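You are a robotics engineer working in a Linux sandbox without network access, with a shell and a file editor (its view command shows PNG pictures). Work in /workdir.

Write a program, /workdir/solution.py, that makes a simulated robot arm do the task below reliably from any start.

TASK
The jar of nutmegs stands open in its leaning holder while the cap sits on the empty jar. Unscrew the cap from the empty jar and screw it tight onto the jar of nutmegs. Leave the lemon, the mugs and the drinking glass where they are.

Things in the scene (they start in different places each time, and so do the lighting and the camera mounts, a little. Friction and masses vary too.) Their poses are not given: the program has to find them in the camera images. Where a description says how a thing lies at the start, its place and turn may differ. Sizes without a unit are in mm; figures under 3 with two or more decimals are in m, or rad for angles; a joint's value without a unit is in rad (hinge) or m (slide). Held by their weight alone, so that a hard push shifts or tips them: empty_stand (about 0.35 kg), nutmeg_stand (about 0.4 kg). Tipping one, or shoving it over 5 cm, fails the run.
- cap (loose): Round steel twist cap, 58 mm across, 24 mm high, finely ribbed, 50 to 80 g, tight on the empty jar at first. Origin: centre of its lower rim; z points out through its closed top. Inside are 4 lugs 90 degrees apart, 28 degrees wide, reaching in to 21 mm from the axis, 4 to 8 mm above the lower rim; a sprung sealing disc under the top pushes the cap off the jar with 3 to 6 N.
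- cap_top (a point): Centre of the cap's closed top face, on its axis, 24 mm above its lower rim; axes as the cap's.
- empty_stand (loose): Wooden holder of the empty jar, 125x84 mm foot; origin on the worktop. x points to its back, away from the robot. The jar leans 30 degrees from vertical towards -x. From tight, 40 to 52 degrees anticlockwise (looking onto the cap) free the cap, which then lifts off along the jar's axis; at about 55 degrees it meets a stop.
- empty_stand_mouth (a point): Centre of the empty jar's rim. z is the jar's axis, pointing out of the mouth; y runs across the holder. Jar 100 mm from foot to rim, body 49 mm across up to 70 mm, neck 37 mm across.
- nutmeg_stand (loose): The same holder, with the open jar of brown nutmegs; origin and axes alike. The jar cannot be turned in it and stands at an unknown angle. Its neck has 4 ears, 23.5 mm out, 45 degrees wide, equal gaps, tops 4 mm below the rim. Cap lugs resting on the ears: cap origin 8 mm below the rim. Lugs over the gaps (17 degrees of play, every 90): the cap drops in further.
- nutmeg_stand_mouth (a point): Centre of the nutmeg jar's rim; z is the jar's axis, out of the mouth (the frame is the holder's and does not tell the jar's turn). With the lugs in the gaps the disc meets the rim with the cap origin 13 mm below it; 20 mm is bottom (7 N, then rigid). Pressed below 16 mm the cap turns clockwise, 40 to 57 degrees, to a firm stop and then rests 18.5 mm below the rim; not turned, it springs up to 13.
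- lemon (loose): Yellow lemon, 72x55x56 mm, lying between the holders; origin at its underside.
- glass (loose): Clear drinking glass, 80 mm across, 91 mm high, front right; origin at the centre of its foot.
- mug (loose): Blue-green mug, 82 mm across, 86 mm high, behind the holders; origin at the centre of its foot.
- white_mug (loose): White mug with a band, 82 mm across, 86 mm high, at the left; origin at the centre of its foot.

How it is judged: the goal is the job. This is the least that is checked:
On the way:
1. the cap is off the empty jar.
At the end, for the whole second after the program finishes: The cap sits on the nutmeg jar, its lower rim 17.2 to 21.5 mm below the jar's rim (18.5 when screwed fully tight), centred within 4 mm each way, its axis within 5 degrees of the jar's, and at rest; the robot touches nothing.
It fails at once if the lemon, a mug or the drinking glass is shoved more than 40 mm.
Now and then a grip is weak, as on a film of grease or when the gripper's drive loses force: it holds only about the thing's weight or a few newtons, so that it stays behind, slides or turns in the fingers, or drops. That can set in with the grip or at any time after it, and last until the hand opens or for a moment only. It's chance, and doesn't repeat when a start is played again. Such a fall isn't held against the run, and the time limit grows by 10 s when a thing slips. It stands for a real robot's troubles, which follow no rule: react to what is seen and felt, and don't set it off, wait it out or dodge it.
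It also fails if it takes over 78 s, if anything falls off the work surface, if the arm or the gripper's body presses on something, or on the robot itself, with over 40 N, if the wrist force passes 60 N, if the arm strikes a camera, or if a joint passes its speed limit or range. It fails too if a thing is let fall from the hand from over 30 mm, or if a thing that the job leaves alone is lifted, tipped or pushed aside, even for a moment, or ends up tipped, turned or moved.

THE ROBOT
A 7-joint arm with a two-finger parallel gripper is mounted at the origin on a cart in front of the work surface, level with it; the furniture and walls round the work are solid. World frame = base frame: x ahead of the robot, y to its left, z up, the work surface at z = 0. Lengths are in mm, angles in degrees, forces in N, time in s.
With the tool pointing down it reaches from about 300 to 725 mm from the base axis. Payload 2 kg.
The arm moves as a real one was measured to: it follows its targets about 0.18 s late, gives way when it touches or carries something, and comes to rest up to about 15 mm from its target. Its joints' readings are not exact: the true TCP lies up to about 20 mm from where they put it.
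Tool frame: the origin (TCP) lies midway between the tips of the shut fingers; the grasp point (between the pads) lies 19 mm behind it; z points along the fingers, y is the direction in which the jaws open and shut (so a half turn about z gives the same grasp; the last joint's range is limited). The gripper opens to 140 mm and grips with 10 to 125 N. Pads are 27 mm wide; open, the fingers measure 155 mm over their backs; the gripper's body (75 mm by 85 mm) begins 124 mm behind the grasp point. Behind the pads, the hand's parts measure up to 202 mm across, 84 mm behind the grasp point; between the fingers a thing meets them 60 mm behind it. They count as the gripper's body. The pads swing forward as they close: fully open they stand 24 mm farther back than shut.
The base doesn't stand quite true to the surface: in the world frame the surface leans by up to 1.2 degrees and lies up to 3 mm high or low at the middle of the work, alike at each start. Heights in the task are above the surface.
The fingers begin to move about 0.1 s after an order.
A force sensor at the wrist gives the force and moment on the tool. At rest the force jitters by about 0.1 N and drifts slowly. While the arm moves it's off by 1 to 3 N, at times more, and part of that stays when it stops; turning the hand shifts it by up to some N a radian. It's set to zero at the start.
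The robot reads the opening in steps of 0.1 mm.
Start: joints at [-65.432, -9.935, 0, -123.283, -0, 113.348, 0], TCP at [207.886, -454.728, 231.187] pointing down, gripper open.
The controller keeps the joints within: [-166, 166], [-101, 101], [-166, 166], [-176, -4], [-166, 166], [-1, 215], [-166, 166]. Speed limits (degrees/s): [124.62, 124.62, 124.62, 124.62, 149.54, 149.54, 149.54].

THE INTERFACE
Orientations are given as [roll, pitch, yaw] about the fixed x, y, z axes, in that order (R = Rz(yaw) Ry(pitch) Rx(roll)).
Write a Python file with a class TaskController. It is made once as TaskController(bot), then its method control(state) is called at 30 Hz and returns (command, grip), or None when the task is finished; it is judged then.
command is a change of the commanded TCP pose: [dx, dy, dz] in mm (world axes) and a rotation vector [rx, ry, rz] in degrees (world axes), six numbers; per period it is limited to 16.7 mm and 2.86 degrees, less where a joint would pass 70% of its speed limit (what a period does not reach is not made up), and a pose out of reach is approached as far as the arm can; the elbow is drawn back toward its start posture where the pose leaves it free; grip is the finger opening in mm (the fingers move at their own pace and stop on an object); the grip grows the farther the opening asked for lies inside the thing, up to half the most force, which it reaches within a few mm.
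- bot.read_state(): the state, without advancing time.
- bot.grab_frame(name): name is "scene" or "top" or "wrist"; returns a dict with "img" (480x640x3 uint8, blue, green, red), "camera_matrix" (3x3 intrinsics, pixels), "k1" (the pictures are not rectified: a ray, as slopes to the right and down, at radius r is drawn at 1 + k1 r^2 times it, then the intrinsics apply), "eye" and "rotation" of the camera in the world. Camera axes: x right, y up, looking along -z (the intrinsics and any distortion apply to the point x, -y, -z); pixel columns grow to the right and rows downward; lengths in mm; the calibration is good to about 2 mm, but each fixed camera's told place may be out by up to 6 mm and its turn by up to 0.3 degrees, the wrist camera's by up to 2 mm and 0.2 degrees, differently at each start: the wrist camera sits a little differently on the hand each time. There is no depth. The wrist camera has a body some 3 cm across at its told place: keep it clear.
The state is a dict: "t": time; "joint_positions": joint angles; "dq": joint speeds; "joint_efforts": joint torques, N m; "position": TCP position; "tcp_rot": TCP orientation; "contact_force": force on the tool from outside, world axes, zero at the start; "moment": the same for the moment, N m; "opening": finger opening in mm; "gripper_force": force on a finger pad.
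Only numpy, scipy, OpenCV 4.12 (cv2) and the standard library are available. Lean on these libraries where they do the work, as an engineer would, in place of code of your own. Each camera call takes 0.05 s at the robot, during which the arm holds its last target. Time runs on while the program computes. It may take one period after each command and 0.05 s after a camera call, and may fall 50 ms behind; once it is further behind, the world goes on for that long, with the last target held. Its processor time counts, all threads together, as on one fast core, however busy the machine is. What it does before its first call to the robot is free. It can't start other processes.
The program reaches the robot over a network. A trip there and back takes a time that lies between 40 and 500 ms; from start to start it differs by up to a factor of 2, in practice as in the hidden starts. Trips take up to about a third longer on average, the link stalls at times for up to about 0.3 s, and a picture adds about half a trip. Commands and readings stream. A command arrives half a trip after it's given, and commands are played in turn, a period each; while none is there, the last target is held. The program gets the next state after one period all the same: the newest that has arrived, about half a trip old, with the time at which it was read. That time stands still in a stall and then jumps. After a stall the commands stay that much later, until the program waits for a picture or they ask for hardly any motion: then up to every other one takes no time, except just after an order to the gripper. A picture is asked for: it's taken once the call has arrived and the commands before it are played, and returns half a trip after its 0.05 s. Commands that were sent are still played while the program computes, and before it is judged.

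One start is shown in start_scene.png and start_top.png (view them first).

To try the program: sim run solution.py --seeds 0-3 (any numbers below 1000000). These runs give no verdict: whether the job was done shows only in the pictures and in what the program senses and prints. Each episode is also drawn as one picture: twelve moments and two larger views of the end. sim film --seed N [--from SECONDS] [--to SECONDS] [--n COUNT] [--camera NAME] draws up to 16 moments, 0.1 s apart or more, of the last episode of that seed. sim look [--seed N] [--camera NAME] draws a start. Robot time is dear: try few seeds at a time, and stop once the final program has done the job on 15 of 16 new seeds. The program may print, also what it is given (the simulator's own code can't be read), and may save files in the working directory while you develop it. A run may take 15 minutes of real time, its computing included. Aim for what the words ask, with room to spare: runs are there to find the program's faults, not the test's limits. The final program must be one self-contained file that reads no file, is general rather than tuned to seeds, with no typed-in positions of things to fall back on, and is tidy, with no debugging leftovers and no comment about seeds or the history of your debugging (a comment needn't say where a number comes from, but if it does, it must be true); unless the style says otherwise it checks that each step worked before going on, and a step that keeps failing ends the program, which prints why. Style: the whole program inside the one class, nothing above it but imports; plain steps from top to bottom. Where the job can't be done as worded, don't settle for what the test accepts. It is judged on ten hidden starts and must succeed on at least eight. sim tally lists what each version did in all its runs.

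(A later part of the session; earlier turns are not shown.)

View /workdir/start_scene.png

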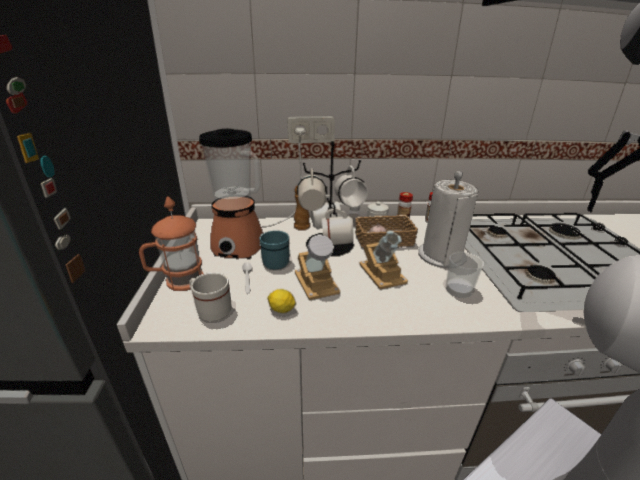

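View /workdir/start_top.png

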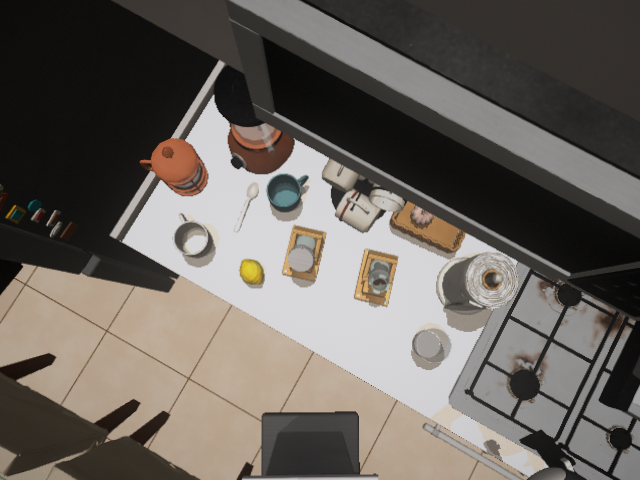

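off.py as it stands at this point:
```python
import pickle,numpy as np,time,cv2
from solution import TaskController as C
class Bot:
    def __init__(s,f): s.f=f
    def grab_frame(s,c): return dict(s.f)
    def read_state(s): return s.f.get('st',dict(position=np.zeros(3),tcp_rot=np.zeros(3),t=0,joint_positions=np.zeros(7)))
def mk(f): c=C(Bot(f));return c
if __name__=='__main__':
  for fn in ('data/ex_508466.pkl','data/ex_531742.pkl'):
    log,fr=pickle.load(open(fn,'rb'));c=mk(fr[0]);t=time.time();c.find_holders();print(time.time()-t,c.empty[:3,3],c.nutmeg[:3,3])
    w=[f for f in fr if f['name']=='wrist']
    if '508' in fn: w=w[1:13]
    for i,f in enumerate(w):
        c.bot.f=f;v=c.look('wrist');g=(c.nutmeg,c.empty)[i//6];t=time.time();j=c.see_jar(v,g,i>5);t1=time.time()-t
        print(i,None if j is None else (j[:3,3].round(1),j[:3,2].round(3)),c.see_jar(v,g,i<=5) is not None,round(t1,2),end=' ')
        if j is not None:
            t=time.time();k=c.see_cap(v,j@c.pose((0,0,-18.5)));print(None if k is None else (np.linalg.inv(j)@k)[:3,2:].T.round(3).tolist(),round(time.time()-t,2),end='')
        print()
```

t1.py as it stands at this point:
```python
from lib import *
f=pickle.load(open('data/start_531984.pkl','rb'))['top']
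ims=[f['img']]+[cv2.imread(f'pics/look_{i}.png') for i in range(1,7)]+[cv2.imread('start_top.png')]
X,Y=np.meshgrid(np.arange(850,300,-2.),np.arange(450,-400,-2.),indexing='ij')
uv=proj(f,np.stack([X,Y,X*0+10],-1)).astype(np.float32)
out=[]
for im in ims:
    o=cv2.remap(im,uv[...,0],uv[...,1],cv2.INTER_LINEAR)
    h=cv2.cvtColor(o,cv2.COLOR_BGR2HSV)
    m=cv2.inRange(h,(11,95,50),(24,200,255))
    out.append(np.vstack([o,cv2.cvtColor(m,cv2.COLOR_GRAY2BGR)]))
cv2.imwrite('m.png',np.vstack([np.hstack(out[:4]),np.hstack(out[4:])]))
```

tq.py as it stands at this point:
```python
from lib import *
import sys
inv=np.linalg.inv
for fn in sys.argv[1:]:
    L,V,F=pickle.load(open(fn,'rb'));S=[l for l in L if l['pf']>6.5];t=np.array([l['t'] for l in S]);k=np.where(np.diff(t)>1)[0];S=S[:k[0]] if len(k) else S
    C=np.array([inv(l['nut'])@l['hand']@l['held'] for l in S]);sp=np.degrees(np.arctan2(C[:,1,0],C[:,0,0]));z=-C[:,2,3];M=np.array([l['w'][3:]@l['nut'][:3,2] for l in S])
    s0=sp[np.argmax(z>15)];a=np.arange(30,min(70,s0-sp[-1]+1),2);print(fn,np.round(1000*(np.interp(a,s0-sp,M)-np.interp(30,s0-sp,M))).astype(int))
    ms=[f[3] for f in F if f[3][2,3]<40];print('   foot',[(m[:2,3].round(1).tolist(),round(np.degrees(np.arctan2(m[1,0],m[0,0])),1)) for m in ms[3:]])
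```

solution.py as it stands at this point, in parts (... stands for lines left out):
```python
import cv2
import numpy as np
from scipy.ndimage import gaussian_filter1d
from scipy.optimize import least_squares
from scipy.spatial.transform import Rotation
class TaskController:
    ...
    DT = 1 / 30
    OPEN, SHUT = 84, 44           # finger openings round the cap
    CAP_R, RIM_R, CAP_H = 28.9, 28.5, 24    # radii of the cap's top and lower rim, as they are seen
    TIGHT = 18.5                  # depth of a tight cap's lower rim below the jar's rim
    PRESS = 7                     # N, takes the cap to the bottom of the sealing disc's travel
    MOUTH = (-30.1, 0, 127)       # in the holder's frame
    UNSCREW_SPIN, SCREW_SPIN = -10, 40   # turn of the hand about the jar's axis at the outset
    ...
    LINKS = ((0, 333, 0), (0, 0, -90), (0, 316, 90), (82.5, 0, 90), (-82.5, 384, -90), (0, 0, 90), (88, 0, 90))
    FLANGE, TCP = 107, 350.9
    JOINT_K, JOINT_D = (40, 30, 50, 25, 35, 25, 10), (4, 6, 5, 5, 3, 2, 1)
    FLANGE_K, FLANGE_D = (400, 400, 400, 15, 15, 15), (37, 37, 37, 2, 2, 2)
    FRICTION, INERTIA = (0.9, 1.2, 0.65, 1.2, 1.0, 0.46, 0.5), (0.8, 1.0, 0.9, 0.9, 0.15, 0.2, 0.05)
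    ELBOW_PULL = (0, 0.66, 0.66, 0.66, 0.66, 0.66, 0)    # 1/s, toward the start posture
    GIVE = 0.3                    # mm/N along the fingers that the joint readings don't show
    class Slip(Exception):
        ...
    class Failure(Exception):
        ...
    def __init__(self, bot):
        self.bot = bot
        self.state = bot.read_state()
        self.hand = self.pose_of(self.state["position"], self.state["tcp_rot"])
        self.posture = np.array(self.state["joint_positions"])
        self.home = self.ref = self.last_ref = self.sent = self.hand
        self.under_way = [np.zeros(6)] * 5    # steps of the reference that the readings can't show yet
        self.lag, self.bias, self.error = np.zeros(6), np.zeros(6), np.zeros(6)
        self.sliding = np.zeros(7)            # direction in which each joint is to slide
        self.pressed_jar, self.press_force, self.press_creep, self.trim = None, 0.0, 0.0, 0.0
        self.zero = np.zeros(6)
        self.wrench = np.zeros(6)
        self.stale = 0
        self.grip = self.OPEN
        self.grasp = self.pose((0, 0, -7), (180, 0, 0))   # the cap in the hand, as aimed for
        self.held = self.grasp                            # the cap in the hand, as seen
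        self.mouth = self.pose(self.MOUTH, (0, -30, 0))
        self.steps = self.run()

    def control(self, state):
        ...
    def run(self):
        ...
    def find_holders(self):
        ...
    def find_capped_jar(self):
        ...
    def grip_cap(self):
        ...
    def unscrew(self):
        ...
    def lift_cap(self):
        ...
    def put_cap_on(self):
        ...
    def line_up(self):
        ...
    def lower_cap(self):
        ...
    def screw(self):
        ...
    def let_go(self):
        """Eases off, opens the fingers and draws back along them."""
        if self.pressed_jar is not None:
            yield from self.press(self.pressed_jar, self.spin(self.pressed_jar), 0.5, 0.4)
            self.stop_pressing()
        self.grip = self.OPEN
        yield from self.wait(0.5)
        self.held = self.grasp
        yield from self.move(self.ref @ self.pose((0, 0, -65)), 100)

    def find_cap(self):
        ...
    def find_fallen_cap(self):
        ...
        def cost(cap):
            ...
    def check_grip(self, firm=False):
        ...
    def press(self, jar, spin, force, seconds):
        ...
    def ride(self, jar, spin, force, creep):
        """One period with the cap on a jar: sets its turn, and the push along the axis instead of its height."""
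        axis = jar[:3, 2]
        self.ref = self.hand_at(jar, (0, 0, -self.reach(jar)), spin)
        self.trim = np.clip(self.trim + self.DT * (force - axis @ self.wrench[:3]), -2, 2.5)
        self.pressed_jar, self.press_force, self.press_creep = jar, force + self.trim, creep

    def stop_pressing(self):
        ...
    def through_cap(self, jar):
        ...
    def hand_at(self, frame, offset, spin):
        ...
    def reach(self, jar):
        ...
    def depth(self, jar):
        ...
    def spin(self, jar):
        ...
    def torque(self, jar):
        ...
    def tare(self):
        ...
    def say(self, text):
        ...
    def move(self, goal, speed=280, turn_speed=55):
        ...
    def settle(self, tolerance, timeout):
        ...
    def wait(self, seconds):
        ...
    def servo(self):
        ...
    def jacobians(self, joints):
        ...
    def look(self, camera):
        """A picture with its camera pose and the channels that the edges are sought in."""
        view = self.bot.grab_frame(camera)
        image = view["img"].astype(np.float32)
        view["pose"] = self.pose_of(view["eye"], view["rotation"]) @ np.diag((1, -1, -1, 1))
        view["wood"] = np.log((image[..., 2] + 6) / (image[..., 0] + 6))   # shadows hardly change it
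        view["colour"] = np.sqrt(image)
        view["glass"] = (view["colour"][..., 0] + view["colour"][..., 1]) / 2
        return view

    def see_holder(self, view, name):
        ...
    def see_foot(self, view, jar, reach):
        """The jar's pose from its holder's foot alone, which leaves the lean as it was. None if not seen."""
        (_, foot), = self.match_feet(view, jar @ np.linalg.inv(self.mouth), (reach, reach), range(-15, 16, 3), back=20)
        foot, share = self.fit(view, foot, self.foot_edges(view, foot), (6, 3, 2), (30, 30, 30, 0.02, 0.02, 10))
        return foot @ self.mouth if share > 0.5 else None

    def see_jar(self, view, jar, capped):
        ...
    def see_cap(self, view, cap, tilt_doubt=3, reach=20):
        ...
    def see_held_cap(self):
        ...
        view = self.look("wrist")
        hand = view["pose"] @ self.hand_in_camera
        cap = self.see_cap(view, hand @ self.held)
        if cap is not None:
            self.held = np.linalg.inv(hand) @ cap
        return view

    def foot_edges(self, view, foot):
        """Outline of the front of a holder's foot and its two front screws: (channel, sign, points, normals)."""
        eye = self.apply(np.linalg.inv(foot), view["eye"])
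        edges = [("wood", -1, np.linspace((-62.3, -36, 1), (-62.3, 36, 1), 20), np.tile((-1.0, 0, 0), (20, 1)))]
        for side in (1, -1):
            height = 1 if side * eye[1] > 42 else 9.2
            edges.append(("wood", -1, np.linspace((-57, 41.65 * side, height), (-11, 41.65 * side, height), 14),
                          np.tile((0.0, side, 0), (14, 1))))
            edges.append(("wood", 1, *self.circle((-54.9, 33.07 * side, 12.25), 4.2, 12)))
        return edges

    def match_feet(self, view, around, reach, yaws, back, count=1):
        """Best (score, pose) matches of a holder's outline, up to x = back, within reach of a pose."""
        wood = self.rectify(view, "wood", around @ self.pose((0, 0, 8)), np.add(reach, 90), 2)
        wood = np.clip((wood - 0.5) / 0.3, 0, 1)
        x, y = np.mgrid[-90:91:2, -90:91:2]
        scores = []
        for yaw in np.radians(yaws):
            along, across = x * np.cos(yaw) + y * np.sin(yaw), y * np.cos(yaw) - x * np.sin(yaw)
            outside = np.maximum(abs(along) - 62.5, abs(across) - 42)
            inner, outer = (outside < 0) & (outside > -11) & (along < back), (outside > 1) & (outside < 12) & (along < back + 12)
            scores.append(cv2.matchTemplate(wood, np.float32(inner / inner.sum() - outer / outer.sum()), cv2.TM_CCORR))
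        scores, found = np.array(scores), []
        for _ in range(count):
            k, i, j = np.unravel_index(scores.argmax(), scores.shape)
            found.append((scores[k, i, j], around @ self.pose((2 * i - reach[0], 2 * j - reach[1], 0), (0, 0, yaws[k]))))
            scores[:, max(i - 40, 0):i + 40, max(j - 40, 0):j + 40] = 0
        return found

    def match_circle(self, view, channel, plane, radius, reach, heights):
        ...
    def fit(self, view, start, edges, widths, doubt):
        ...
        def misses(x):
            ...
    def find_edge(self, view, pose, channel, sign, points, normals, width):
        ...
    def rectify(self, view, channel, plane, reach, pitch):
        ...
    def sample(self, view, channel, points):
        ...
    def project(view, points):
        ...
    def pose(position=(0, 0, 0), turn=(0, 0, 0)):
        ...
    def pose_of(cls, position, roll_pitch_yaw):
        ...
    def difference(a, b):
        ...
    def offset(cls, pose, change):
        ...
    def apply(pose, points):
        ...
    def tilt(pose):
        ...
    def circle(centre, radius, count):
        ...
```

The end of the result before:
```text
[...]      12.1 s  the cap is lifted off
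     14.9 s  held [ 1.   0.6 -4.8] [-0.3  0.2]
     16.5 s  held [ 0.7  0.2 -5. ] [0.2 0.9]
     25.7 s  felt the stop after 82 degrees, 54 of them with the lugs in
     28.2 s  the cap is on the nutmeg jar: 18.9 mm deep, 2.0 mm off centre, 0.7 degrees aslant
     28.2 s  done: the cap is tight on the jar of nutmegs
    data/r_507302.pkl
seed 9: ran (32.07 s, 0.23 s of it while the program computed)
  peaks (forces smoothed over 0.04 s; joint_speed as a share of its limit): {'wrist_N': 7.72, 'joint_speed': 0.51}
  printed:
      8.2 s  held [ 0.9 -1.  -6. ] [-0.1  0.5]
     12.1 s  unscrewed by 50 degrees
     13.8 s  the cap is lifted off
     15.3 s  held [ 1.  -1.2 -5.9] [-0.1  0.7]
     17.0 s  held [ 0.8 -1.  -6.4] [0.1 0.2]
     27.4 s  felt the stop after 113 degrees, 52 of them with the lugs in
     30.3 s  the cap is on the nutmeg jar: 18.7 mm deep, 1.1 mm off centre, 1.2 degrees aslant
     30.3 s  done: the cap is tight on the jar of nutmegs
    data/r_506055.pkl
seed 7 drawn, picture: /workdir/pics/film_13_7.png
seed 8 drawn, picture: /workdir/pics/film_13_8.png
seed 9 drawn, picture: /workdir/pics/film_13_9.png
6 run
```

```bash
cd /workdir; for i in 10 11 12 13 14 15 16 17 18 19; do sim look --seed $i --camera top >/dev/null; done; cat > t1.py <<'E'
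from off import *
f=pickle.load(open('data/start_531984.pkl','rb'))['top']
ims=[f['img']]+[cv2.imread(f'pics/look_{i}.png') for i in [*range(1,7),*range(10,20)]]+[cv2.imread('start_top.png')]
out=[]
for k,im in enumerate(ims):
    c=mk(dict(f,img=im));v=c.look('top');w=c.rectify(v,'wood',c.pose((600,0,8)),(170,350),2);col=c.rectify(v,'img',c.pose((600,0,8)),(170,350),2)
    r=c.match_feet(v,c.pose((600,0,0)),(250,450),range(-45,46,3),62.5,3)
    print(k,np.percentile(w,[25,50,90,95]).round(2),[(round(float(s),2),*p[:2,3].round().tolist(),round(np.degrees(np.arctan2(p[1,0],p[0,0])))) for s,p in r],[round(float(c.rectify(v,'colour',p@c.mouth@c.pose((0,0,5)),(14,14),2).std((0,1)).sum()),1) for s,p in r[:2]])
    out.append(np.vstack([col[::-1,::-1],cv2.cvtColor(np.clip(w[::-1,::-1]*200+40,0,255).astype(np.uint8),cv2.COLOR_GRAY2BGR)]))
cv2.imwrite('m.png',np.vstack([np.hstack(out[i:i+6]) for i in (0,6,12)]))
E
OMP_NUM_THREADS=1 python3 t1.py
```

View /workdir/m.png

```text
0 [0.09 0.1  0.43 0.8 ] [(0.74, 622.0, 66.0, -15), (0.63, 604.0, -212.0, 6), (0.32, 740.0, -348.0, -24)] [7.0, 0.2]
1 [0.2  0.2  0.44 0.93] [(0.85, 642.0, -74.0, 15), (0.73, 626.0, 186.0, 0), (0.28, 776.0, -322.0, -24)] [7.8, 0.3]
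2 [0.07 0.09 0.37 0.84] [(0.68, 594.0, 120.0, -12), (0.62, 542.0, -196.0, -3), (0.32, 708.0, -296.0, -30)] [7.5, 0.2]
3 [0.08 0.09 0.32 0.75] [(0.53, 630.0, -184.0, 3), (0.45, 574.0, 112.0, -9), (0.28, 354.0, 442.0, -45)] [5.9, 0.2]
4 [-0.02 -0.02  0.33  0.78] [(0.47, 624.0, 88.0, -15), (0.41, 534.0, -140.0, -3), (0.33, 850.0, 344.0, 45)] [6.5, 0.2]
5 [-0.03 -0.02  0.39  0.85] [(0.53, 552.0, -218.0, -6), (0.48, 686.0, 50.0, -24), (0.36, 698.0, -296.0, -30)] [5.2, 0.2]
6 [-0.01 -0.    0.25  0.59] [(0.23, 696.0, 38.0, 42), (0.22, 350.0, 412.0, 36), (0.2, 776.0, 58.0, 30)] [2.6, 10.3]
7 [0.09 0.1  0.31 0.68] [(0.46, 676.0, 56.0, -12), (0.44, 548.0, -220.0, -6), (0.23, 672.0, -66.0, 12)] [0.1, 4.9]
8 [0.1  0.1  0.52 0.83] [(0.8, 672.0, 24.0, 15), (0.64, 580.0, -120.0, 15), (0.35, 744.0, -336.0, -24)] [6.9, 0.2]
9 [-0.   -0.    0.28  0.58] [(0.24, 700.0, -314.0, -30), (0.21, 748.0, -64.0, -39), (0.19, 794.0, -276.0, -30)] [7.8, 4.2]
10 [-0.02 -0.01  0.31  0.81] [(0.67, 696.0, 38.0, 24), (0.66, 514.0, -78.0, 0), (0.34, 702.0, -304.0, -30)] [0.2, 4.8]
11 [0.17 0.18 0.39 0.82] [(0.76, 650.0, 148.0, -3), (0.69, 558.0, -40.0, 18), (0.31, 710.0, -306.0, -30)] [5.0, 0.1]
12 [0.15 0.16 0.4  0.85] [(0.73, 632.0, -54.0, -12), (0.63, 598.0, 142.0, 0), (0.36, 700.0, -310.0, -30)] [6.4, 0.2]
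13 [0.11 0.12 0.37 0.78] [(0.66, 626.0, -106.0, -12), (0.4, 596.0, 174.0, 0), (0.31, 692.0, -288.0, -30)] [6.1, 0.2]
[ WARN:0@0.824] global loadsave.cpp:275 findDecoder imread_('pics/look_17.png'): can't open/read file: check file path/integrity
[ WARN:0@0.824] global loadsave.cpp:275 findDecoder imread_('pics/look_18.png'): can't open/read file: check file path/integrity
[ WARN:0@0.824] global loadsave.cpp:275 findDecoder imread_('pics/look_19.png'): can't open/read file: check file path/integrity
Traceback (most recent call last):
  File "/workdir/t1.py", line 6, in <module>
    c=mk(dict(f,img=im));v=c.look('top');w=c.rectify(v,'wood',c.pose((600,0,8)),(170,350),2);col=c.rectify(v,'img',c.pose((600,0,8)),(170,350),2)
                           ~~~~~~^^^^^^^
  File "/workdir/solution.py", line 460, in look
    image = view["img"].astype(np.float32)
            ^^^^^^^^^^^^^^^^^^
AttributeError: 'NoneType' object has no attribute 'astype'
```

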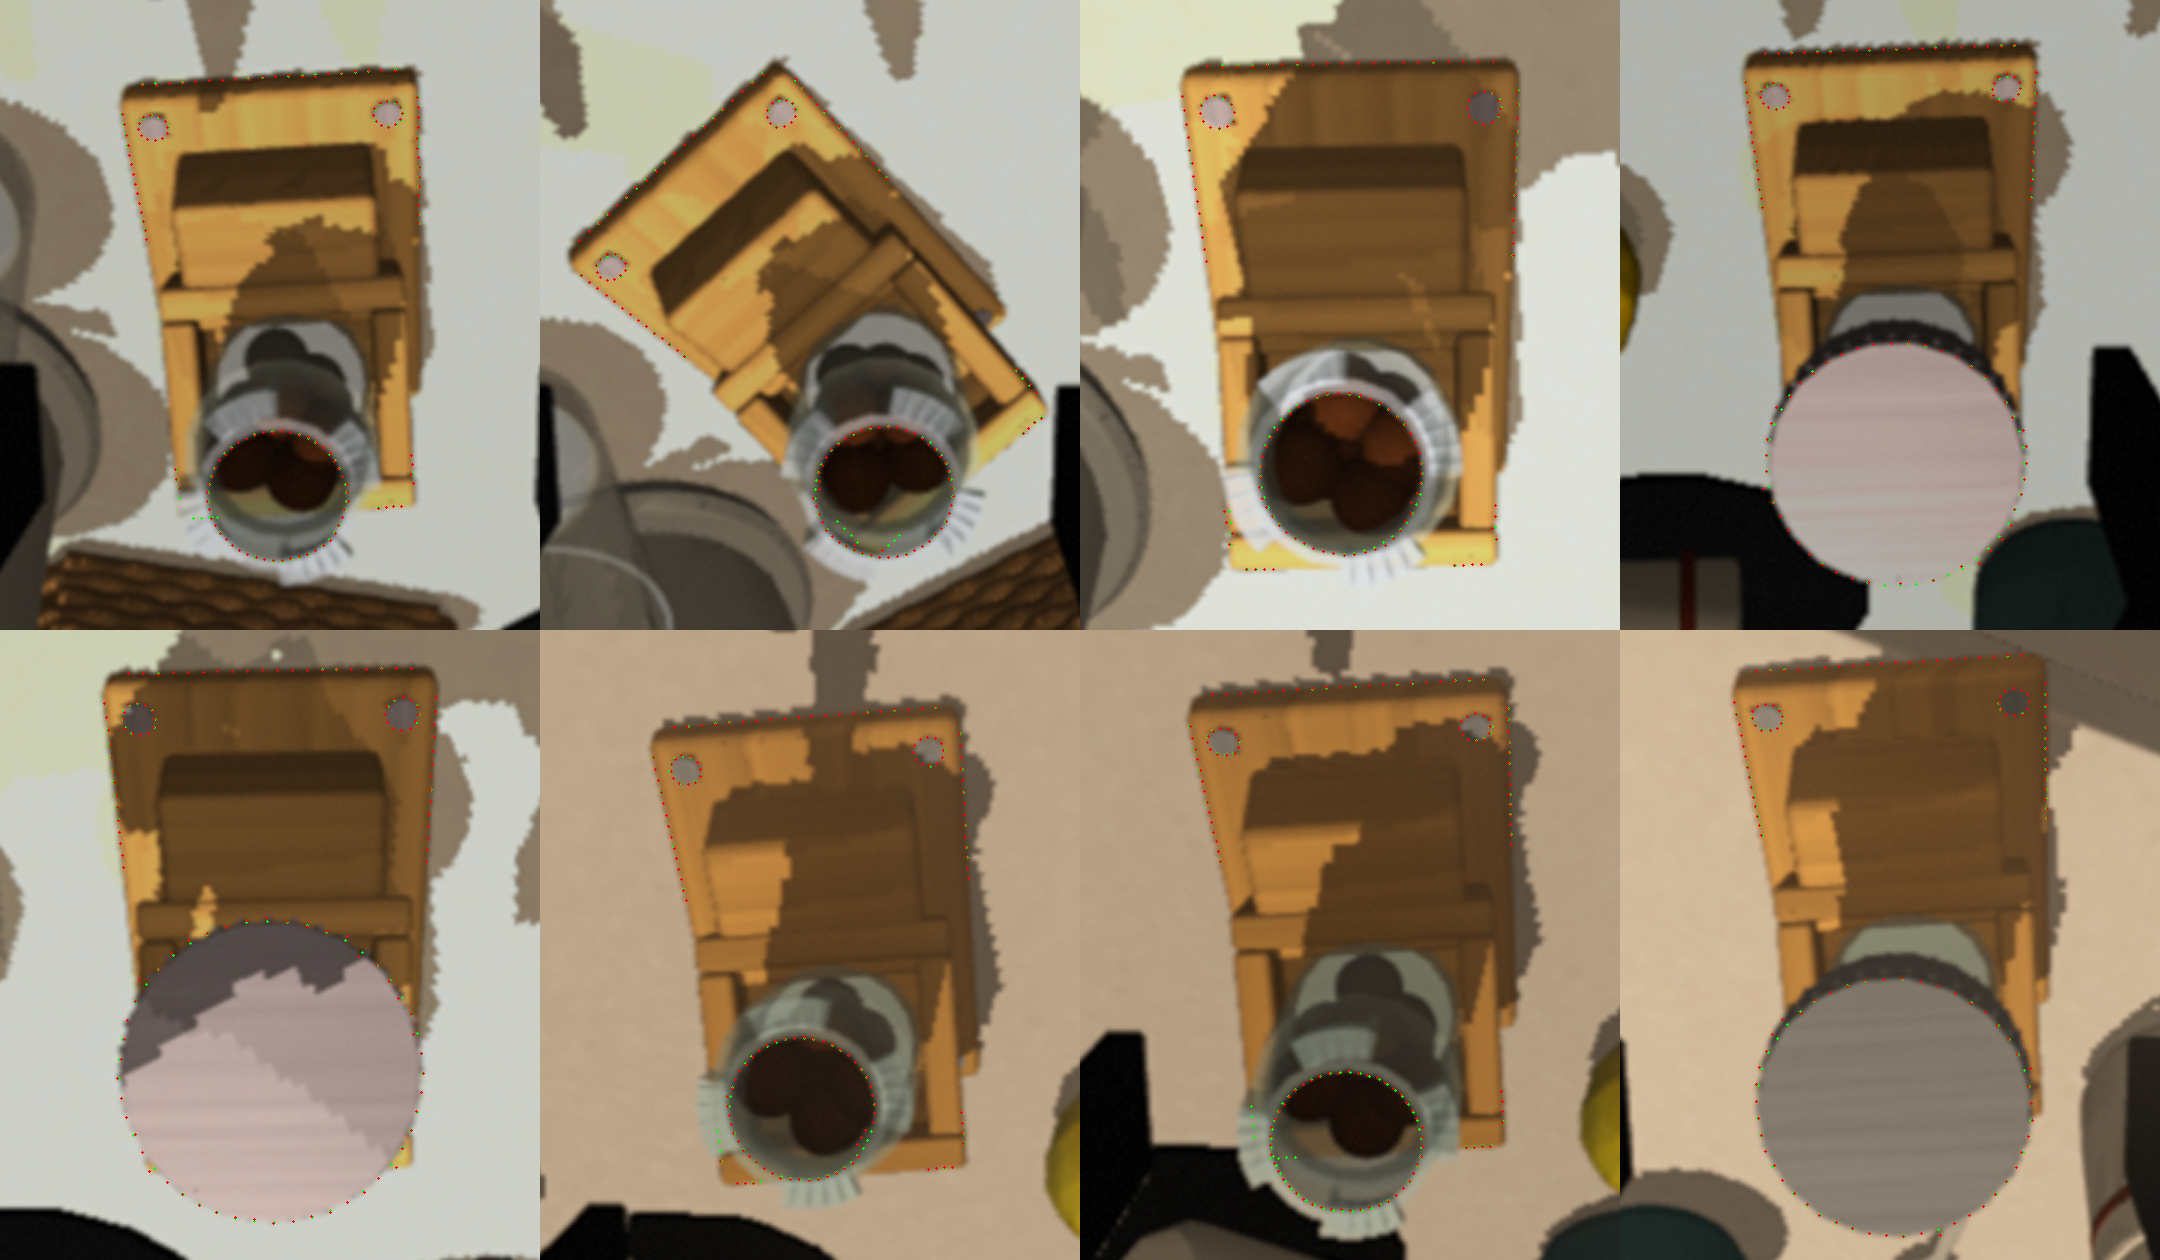

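```bash
cd /workdir; sim look --seed 17 --camera top; ls pics | tr '\n' ' '; sed -i 's/range(10,20)/range(10,17)/; s/for i in (0,6,12)/for i in (0,5,10)/; s/out\[i:i+6\]/out[i:i+5]/' t1.py; sed -i 's|wood = np.clip((wood - 0.5) / 0.3, 0, 1)|wood = np.clip((wood - np.percentile(wood, 25) - 0.25) / 0.2, 0, 1)    # against the white worktop|' solution.py; OMP_NUM_THREADS=1 python3 t1.py
```

View /workdir/m.png

```text
picture: /workdir/pics/look_17.png
film_13_7.png film_13_8.png film_13_9.png film_1_0.png film_2_5.png film_3_1.png film_4_5.png film_7_0.png film_7_1.png film_7_2.png look_1.png look_10.png look_11.png look_12.png look_13.png look_14.png look_15.png look_16.png look_17.png look_2.png look_3.png look_4.png look_5.png look_6.png look_7.png look_8.png look_9.png 0 [0.09 0.1  0.43 0.8 ] [(0.9, 622.0, 64.0, -15), (0.7, 606.0, -212.0, 9), (0.34, 740.0, -348.0, -21)] [7.1, 0.2]
1 [0.2  0.2  0.44 0.93] [(0.91, 642.0, -74.0, 15), (0.78, 626.0, 186.0, 0), (0.29, 708.0, -288.0, -30)] [7.8, 0.3]
2 [0.07 0.09 0.37 0.84] [(0.84, 594.0, 120.0, -9), (0.73, 542.0, -196.0, -3), (0.32, 710.0, -296.0, -30)] [7.5, 0.2]
3 [0.08 0.09 0.32 0.75] [(0.8, 632.0, -184.0, 3), (0.73, 576.0, 112.0, -9), (0.29, 352.0, 444.0, -45)] [6.5, 0.2]
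4 [-0.02 -0.02  0.33  0.78] [(0.88, 624.0, 82.0, -9), (0.73, 536.0, -140.0, -3), (0.35, 850.0, 344.0, 45)] [6.4, 0.3]
5 [-0.03 -0.02  0.39  0.85] [(0.79, 686.0, 48.0, -24), (0.78, 554.0, -218.0, -6), (0.35, 700.0, -296.0, -30)] [0.2, 6.1]
6 [-0.01 -0.    0.25  0.59] [(0.8, 612.0, 16.0, -6), (0.71, 624.0, -140.0, 9), (0.29, 702.0, 28.0, 15)] [4.8, 0.1]
7 [0.09 0.1  0.31 0.68] [(0.8, 676.0, 54.0, -12), (0.78, 548.0, -220.0, -6), (0.29, 358.0, 440.0, -45)] [0.1, 4.9]
8 [0.1  0.1  0.52 0.83] [(0.93, 672.0, 24.0, 15), (0.77, 580.0, -118.0, 15), (0.36, 742.0, -336.0, -24)] [6.9, 0.2]
9 [-0.   -0.    0.28  0.58] [(0.88, 594.0, 46.0, -12), (0.8, 560.0, -136.0, -21), (0.35, 702.0, -316.0, -30)] [5.0, 0.2]
10 [-0.02 -0.01  0.31  0.81] [(0.88, 514.0, -78.0, -3), (0.86, 696.0, 40.0, 24), (0.34, 704.0, -304.0, -30)] [4.8, 0.2]
11 [0.17 0.18 0.39 0.82] [(0.88, 650.0, 146.0, -3), (0.78, 560.0, -40.0, 18), (0.32, 710.0, -306.0, -30)] [4.8, 0.1]
12 [0.15 0.16 0.4  0.85] [(0.83, 634.0, -54.0, -12), (0.71, 600.0, 142.0, 0), (0.37, 702.0, -308.0, -30)] [7.0, 0.2]
13 [0.11 0.12 0.37 0.78] [(0.83, 628.0, -106.0, -12), (0.7, 596.0, 174.0, 0), (0.32, 692.0, -290.0, -30)] [6.7, 0.2]
14 [-0.01 -0.    0.36  0.65] [(0.85, 610.0, -132.0, -12), (0.83, 668.0, 44.0, -12), (0.36, 686.0, -286.0, -30)] [4.3, 0.2]
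```

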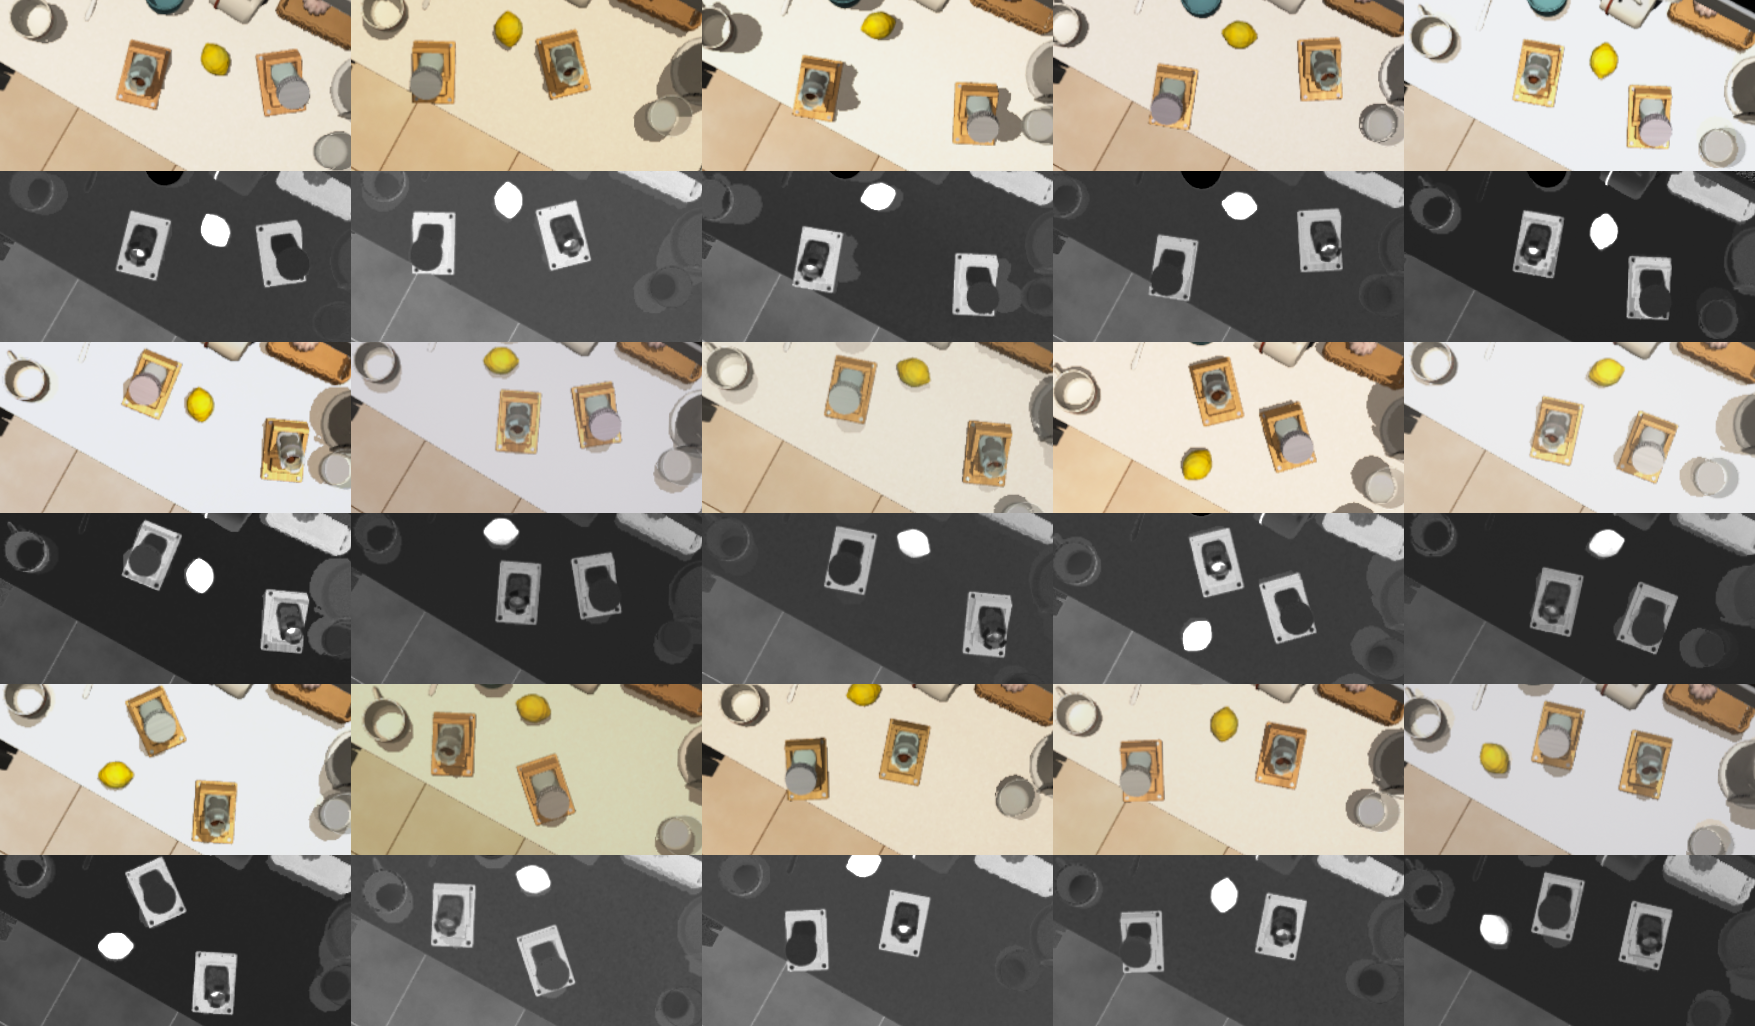

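```bash
cd /workdir; python3 pl.py data/r_533047.pkl 6 45;  python3 tq.py data/r_533047.pkl data/r_507302.pkl data/r_506055.pkl
```

View /workdir/p.png

View /workdir/v.png

```text
data/r_533047.pkl [  0  -8  -7  -1  -9  -8  -8 -14  19  64]
   foot [([598.2, -129.9], np.float64(-6.0)), ([596.6, -127.9], np.float64(-5.9)), ([602.9, -132.6], np.float64(-9.7))]
data/r_507302.pkl [ 0  5  6  1  6  7  7 13  8  8  4  2  4  3 47 87]
   foot [([597.7, 164.7], np.float64(10.1)), ([595.3, 165.6], np.float64(10.1)), ([605.3, 164.3], np.float64(6.4))]
data/r_506055.pkl [ 0 -4 -8 -6  0  5  7  0 29 56]
   foot [([601.1, -241.1], np.float64(9.3)), ([599.1, -240.6], np.float64(9.4)), ([603.5, -241.6], np.float64(7.2))]
```

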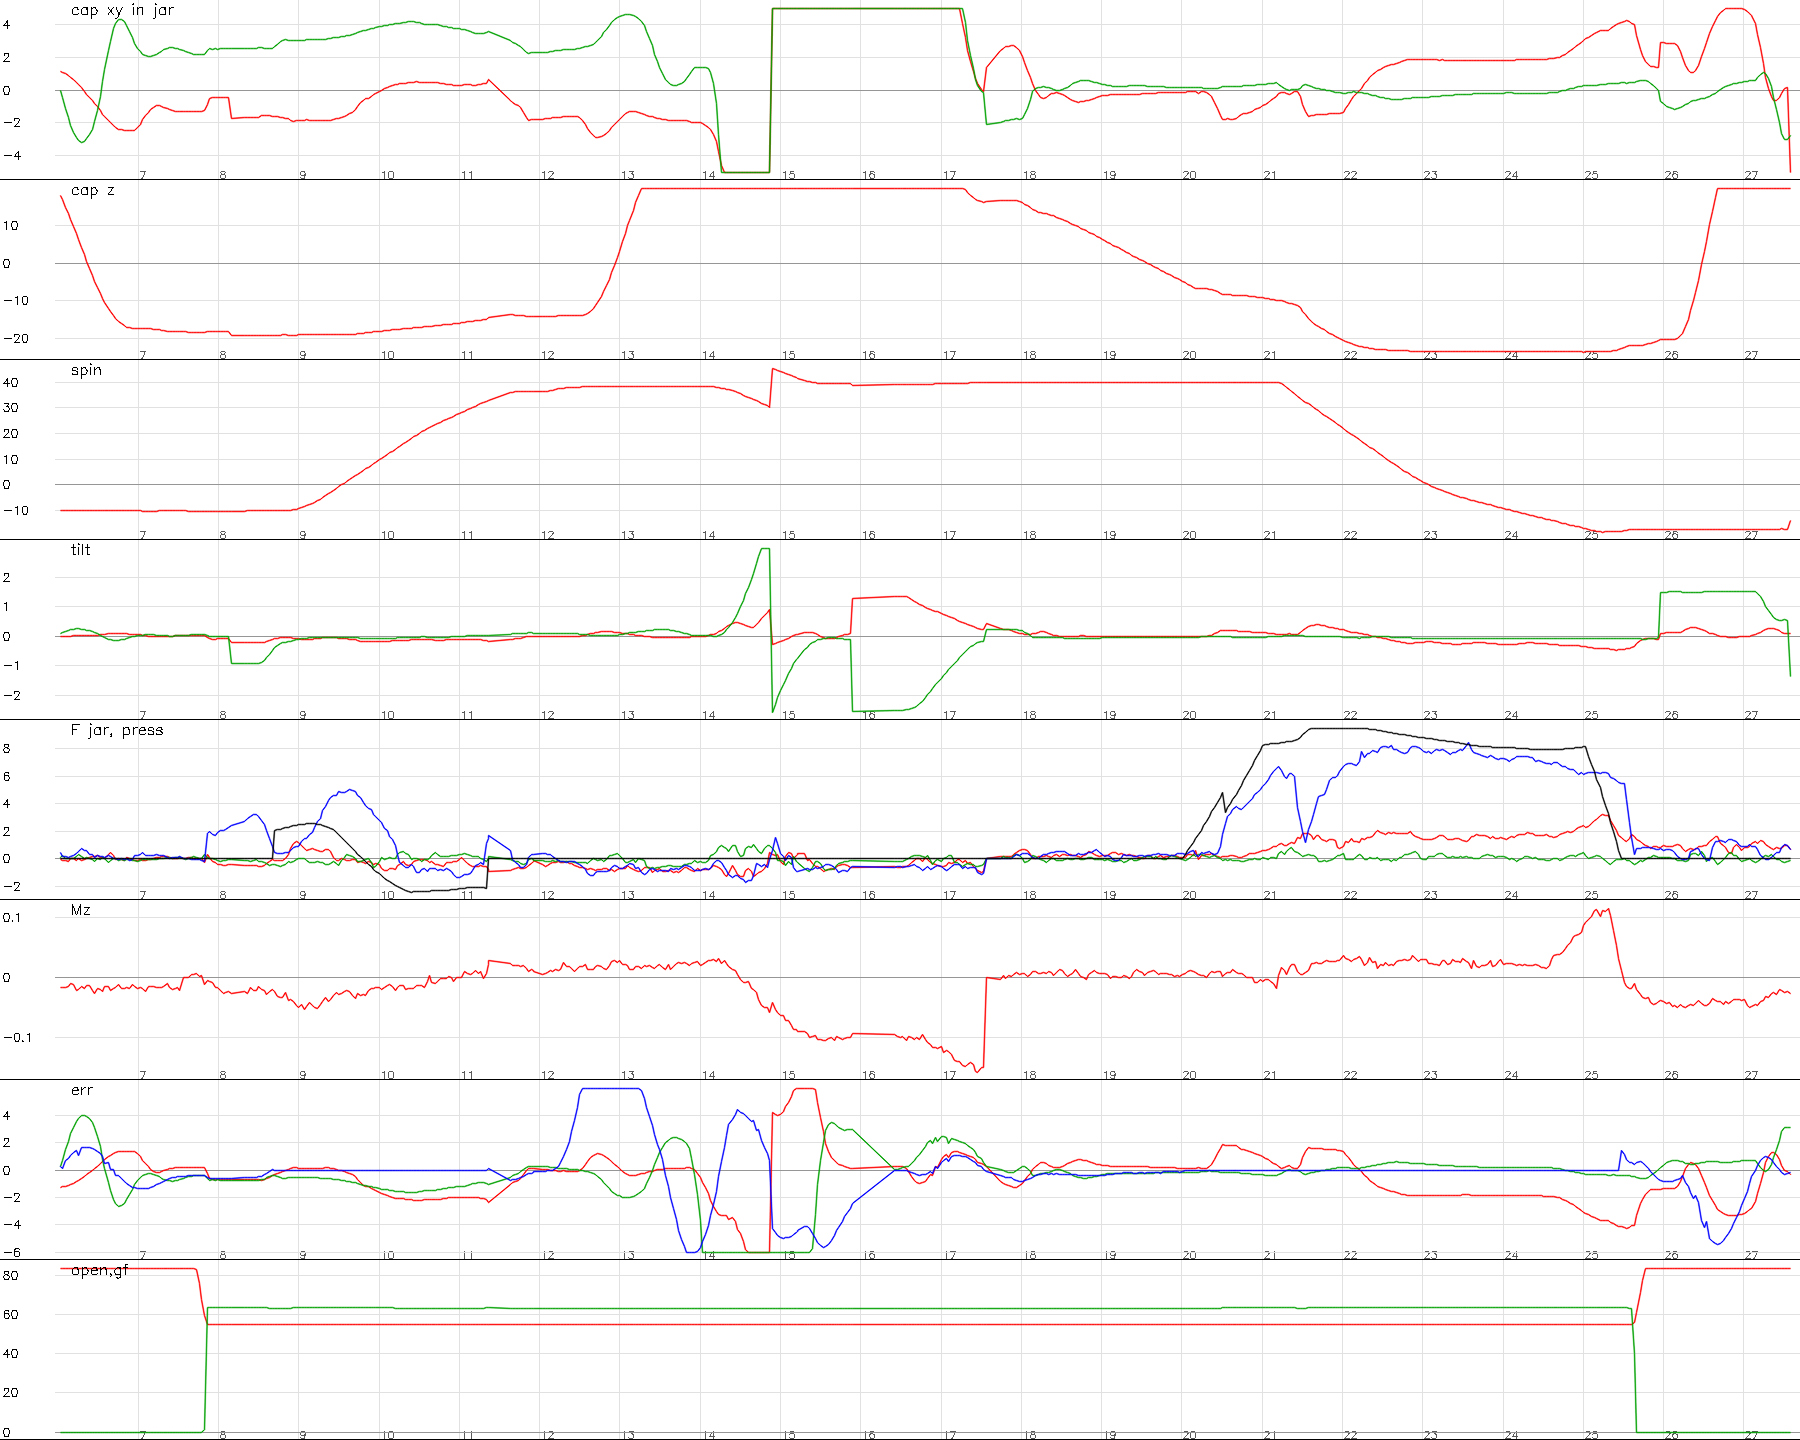

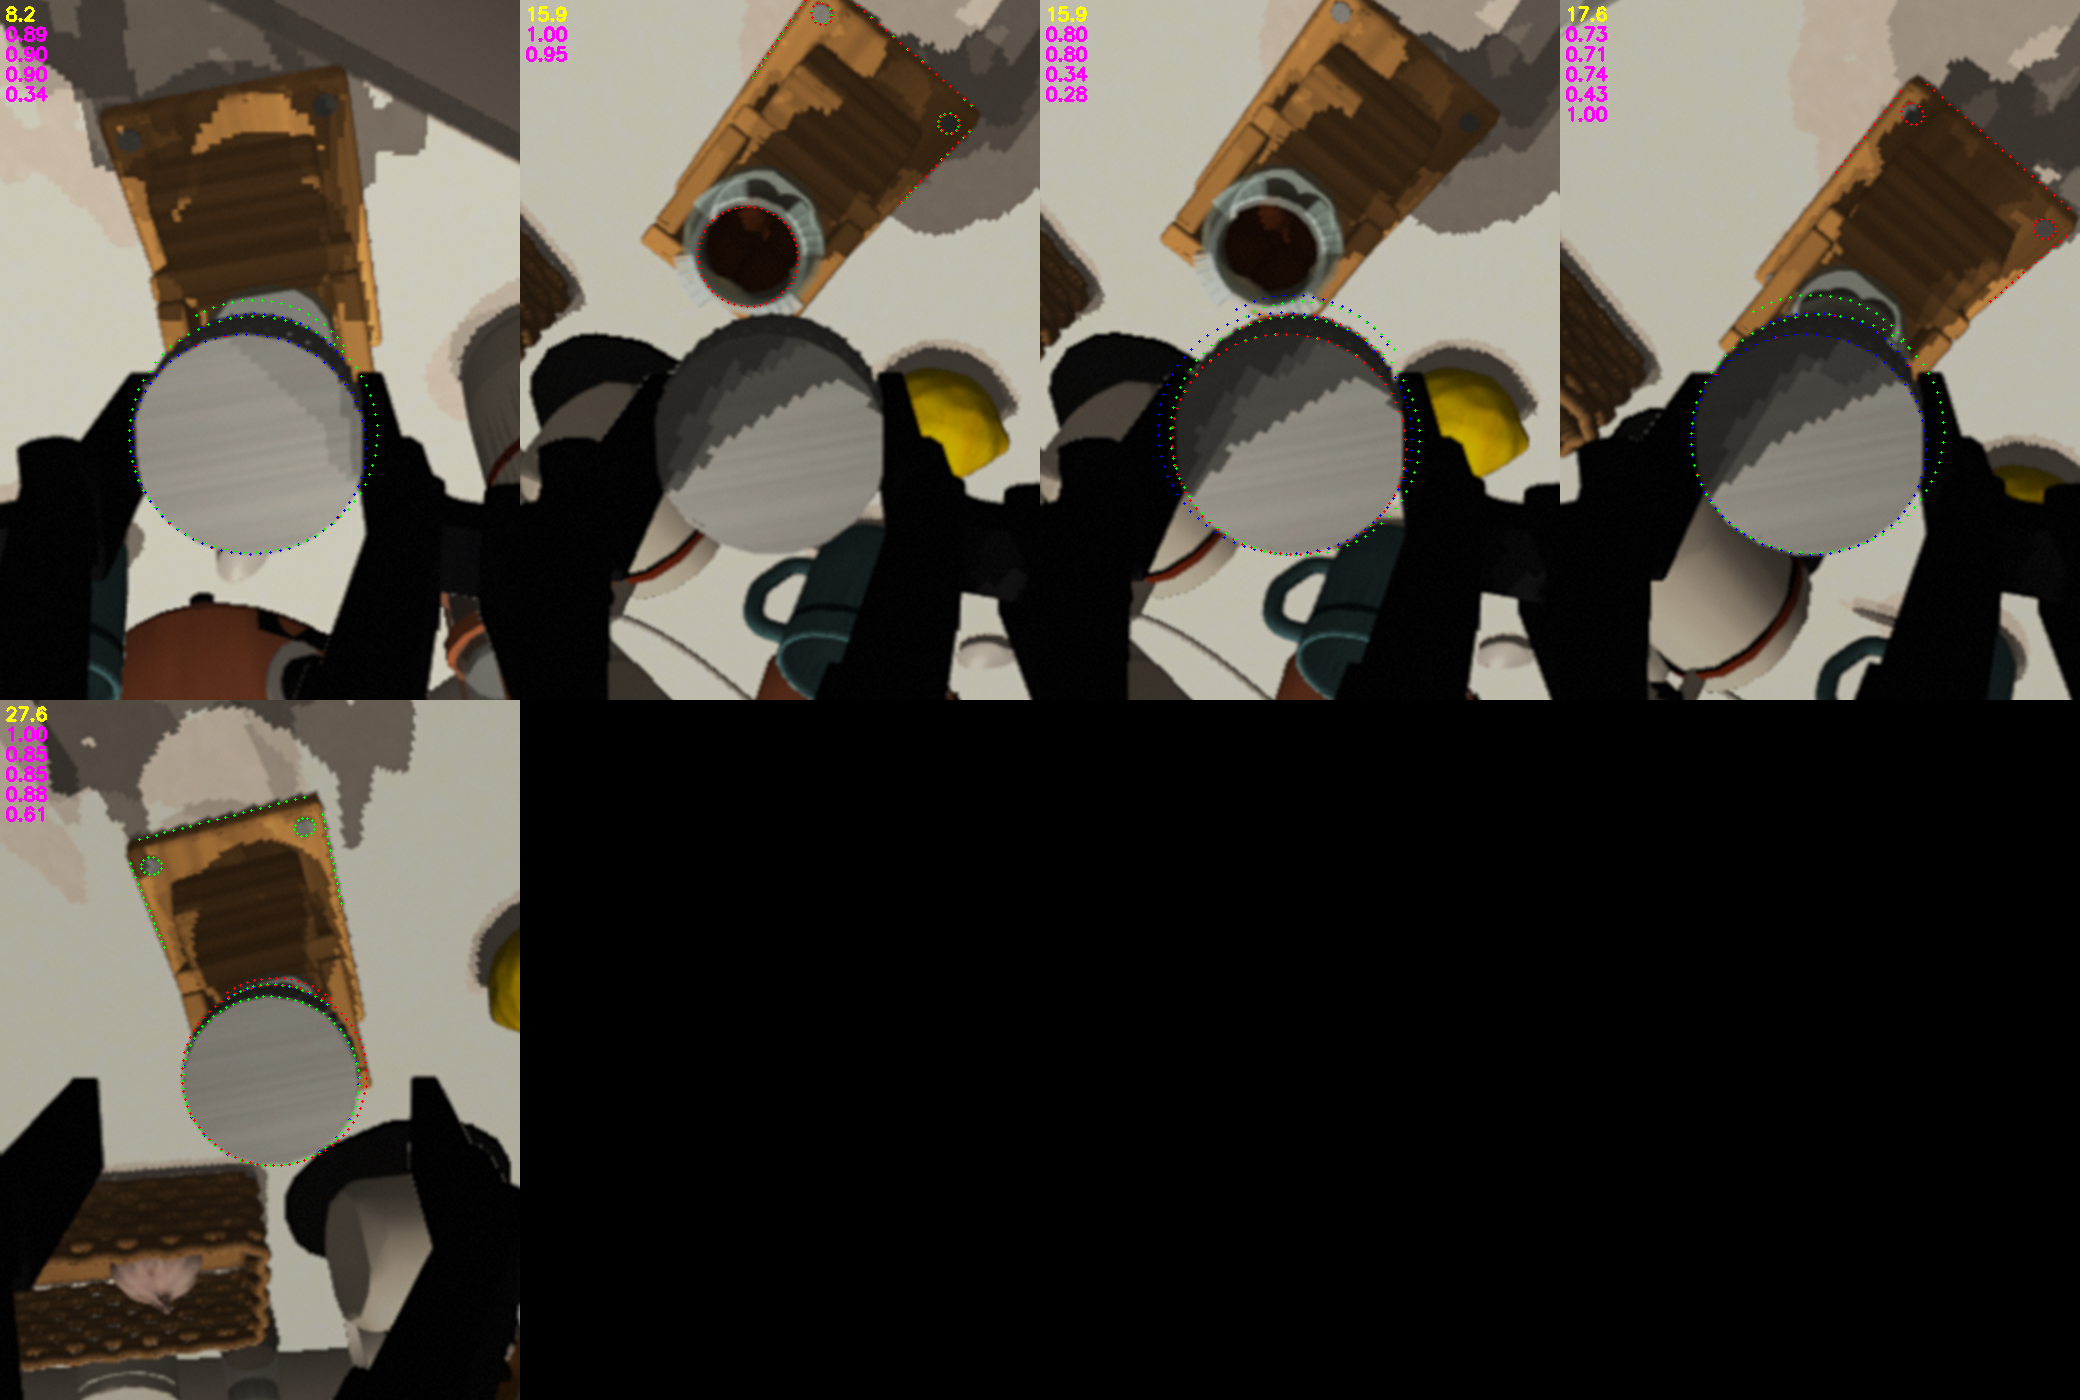

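```bash
cd /workdir; cat > off3.py <<'E'
import pickle,numpy as np,glob,sys
from off import Bot
inv=np.linalg.inv
src=open('solution.py').read()
def build(lin,fy=42,fx=62.5):
    s=src
    if lin:
        s=s.replace('''        view["colour"] = np.sqrt''','''        view["warmth"]=(image[...,2]-np.exp(np.percentile(view["wood"][:240],25))*image[...,0])/25
        view["colour"] = np.sqrt''')
        s=s.replace('''        return foot @ self.mouth if share > 0.5''','''        foot, share = self.fit(view, foot, [("warmth",*e[1:]) for e in self.foot_edges(view, foot,%g,%g,4.)], (1.5,), (30, 30, 30, 0.02, 0.02, 10))
        return foot @ self.mouth if share > 0.5'''%(fy,fx)).replace("def foot_edges(self, view, foot)","def foot_edges(self, view, foot,FY=41.65,FX=62.3,SR=4.2)").replace("41.65 * side","FY*side").replace("-62.3","-FX").replace("12.25), 4.2","12.25), SR")
    ns={};exec(s,ns);return ns['TaskController']
for lin in (0,1):
  C=build(lin);A=[];B=[]
  for fn in sorted(glob.glob('data/r_*.pkl')):
    L,V,F=pickle.load(open(fn,'rb'));c=C(Bot(V[0]));o=[]
    for i,key in ((2,'empty'),(3,'empty'),(4,'empty'),(len(V)-1,'nut')):
        if i>=len(V): continue
        v=V[i];l=[l for l in L if l['t']<=v['t']][-1];c.bot.f=v;w=c.look('wrist');j=c.see_foot(w,l[key],24)
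        if j is None: continue
        k=c.see_cap(w,j@c.pose((0,0,-15)))
        if k is not None: o.append(-(inv(j)@k)[2,3]);(A if key=='empty' else B).append(o[-1])
    print(fn,np.round(o,1))
  print(lin,np.mean(A).round(2),np.std(A).round(2),np.mean(B).round(2),np.std(B).round(2))
E
rm data/r_508466.pkl; OMP_NUM_THREADS=1 python3 off3.py
```

```text
data/r_506055.pkl [18.4 18.2 18.8 18.6]
data/r_507302.pkl [18.9 18.  18.4 18.6]
data/r_518138.pkl [20.1 19.6 19.4 19.3]
data/r_531742.pkl [20.4 19.9 19.9 19.4]
data/r_531984.pkl [18.9 18.4 18.5 18.9]
data/r_533047.pkl [18.3 18.2 19.  17. ]
0 18.94 0.72 18.64 0.78
data/r_506055.pkl [15.6 15.6 16.8 16.2]
data/r_507302.pkl [16.1 15.7 16.  16.4]
data/r_518138.pkl [18.1 17.7 17.7 17.7]
data/r_531742.pkl [18.7 18.1 18.4 17.4]
data/r_531984.pkl [17.4 16.7 17.  17.2]
data/r_533047.pkl [15.6 15.9 17.2 14.6]
1 16.91 1.03 16.57 1.02
```

```bash
cd /workdir; python3 - <<'E'
s=open('solution.py').read()
def rep(a,b):
    global s
    assert a in s,a
    s=s.replace(a,b)
rep("yield from self.press(self.pressed_jar, self.spin(self.pressed_jar), 0.5, 0.4)","yield from self.press(self.through_cap(self.pressed_jar), self.press_spin, 0.5, 0.4)")
rep("self.pressed_jar, self.press_force, self.press_creep = jar, force + self.trim, creep","self.pressed_jar, self.press_spin, self.press_force, self.press_creep = jar, spin, force + self.trim, creep")
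rep("        self.pressed_jar, self.press_force, self.press_creep, self.trim = None, 0.0, 0.0, 0.0\n","        self.pressed_jar = None               # the jar along whose axis the hand sets a force, not a height\n        self.press_spin = self.press_force = self.press_creep = self.trim = 0.0\n")
open('solution.py','w').write(s)
w=open('wrap.txt').read().replace("empty=s.jars['empty'],nut=s.jars['nutmeg']","empty=getattr(s,'jars',{}).get('empty'),nut=getattr(s,'jars',{}).get('nutmeg')");open('wrap.txt','w').write(w)
E
cat > inj.txt <<'E'

_C=TaskController
class TaskController(_C):
    # development only: fakes a greasy grip by opening slightly while hiding it from the program
    at=None;on=False
    def arm(s,name):
        if s.at is None and name==STEP: s.at=s.state['t']+DELAY
    def unscrew(s): s.arm('unscrew');return (yield from super().unscrew())
    def screw(s): s.arm('screw');return (yield from super().screw())
    def line_up(s): s.arm('line_up');return (yield from super().line_up())
    def lower_cap(s): s.arm('lower');return (yield from super().lower_cap())
    def control(s,st):
        on=s.at is not None and s.at<st['t']<s.at+DUR
        if on and s.grip!=s.SHUT: s.at=-999;on=False
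        if s.at is not None and s.at<st['t']<s.at+DUR+.4: st=dict(st,gripper_force=63,opening=max(st['opening'],55))
        r=super().control(st)
        return r if r is None or not on else (r[0],60)
E
cat > inj.sh <<'E'
(cat solution.py wrap.txt inj.txt; echo "STEP,DELAY,DUR='$2',$3,$4") > dev.py; sim run dev.py --seeds $1 | grep -v held
E
sh inj.sh 3 unscrew 1.5 9; sh inj.sh 4 screw 3.5 9; sh inj.sh 6 line_up 0.9 0.5
```

```text
seed 3: ran (25.61 s, 0.09 s of it while the program computed)
  peaks (forces smoothed over 0.04 s; joint_speed as a share of its limit): {'wrist_N': 2.73, 'joint_speed': 0.51}
  printed:
     12.1 s  unscrewed by 52 degrees
     13.8 s  the cap is lifted off
     19.0 s  the cap isn't in the fingers; looking for the cap to try again
     24.2 s  giving up: the cap is nowhere to be seen
    data/r_533367.pkl
seed 3 drawn, picture: /workdir/pics/film_14_3.png
1 run
seed 4: ran (40.41 s, 0.38 s of it while the program computed)
  peaks (forces smoothed over 0.04 s; joint_speed as a share of its limit): {'wrist_N': 8.89, 'joint_speed': 0.44}
  printed:
     10.5 s  unscrewed by 49 degrees
     12.2 s  the cap is lifted off
     23.1 s  the fingers slide down the cap; looking for the cap to try again
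     25.6 s  the cap is on the nutmeg jar: 12.7 mm deep, 2.1 mm off centre, 1.5 degrees aslant
     36.0 s  felt the stop after 50 degrees, 49 of them with the lugs in
     38.6 s  the cap is on the nutmeg jar: 18.0 mm deep, 2.6 mm off centre, 1.9 degrees aslant
     38.6 s  done: the cap is tight on the jar of nutmegs
    data/r_533917.pkl
seed 4 drawn, picture: /workdir/pics/film_15_4.png
1 run
seed 6: ran (26.64 s, 0.14 s of it while the program computed)
  peaks (forces smoothed over 0.04 s; joint_speed as a share of its limit): {'wrist_N': 21.19, 'joint_speed': 0.51}
  printed:
     10.6 s  unscrewed by 50 degrees
     12.4 s  the cap is lifted off
     15.4 s  the cap isn't in the fingers; looking for the cap to try again
     25.1 s  giving up: the cap has fallen and doesn't lie top up
    data/r_516250.pkl
seed 6 drawn, picture: /workdir/pics/film_16_6.png
1 run
```

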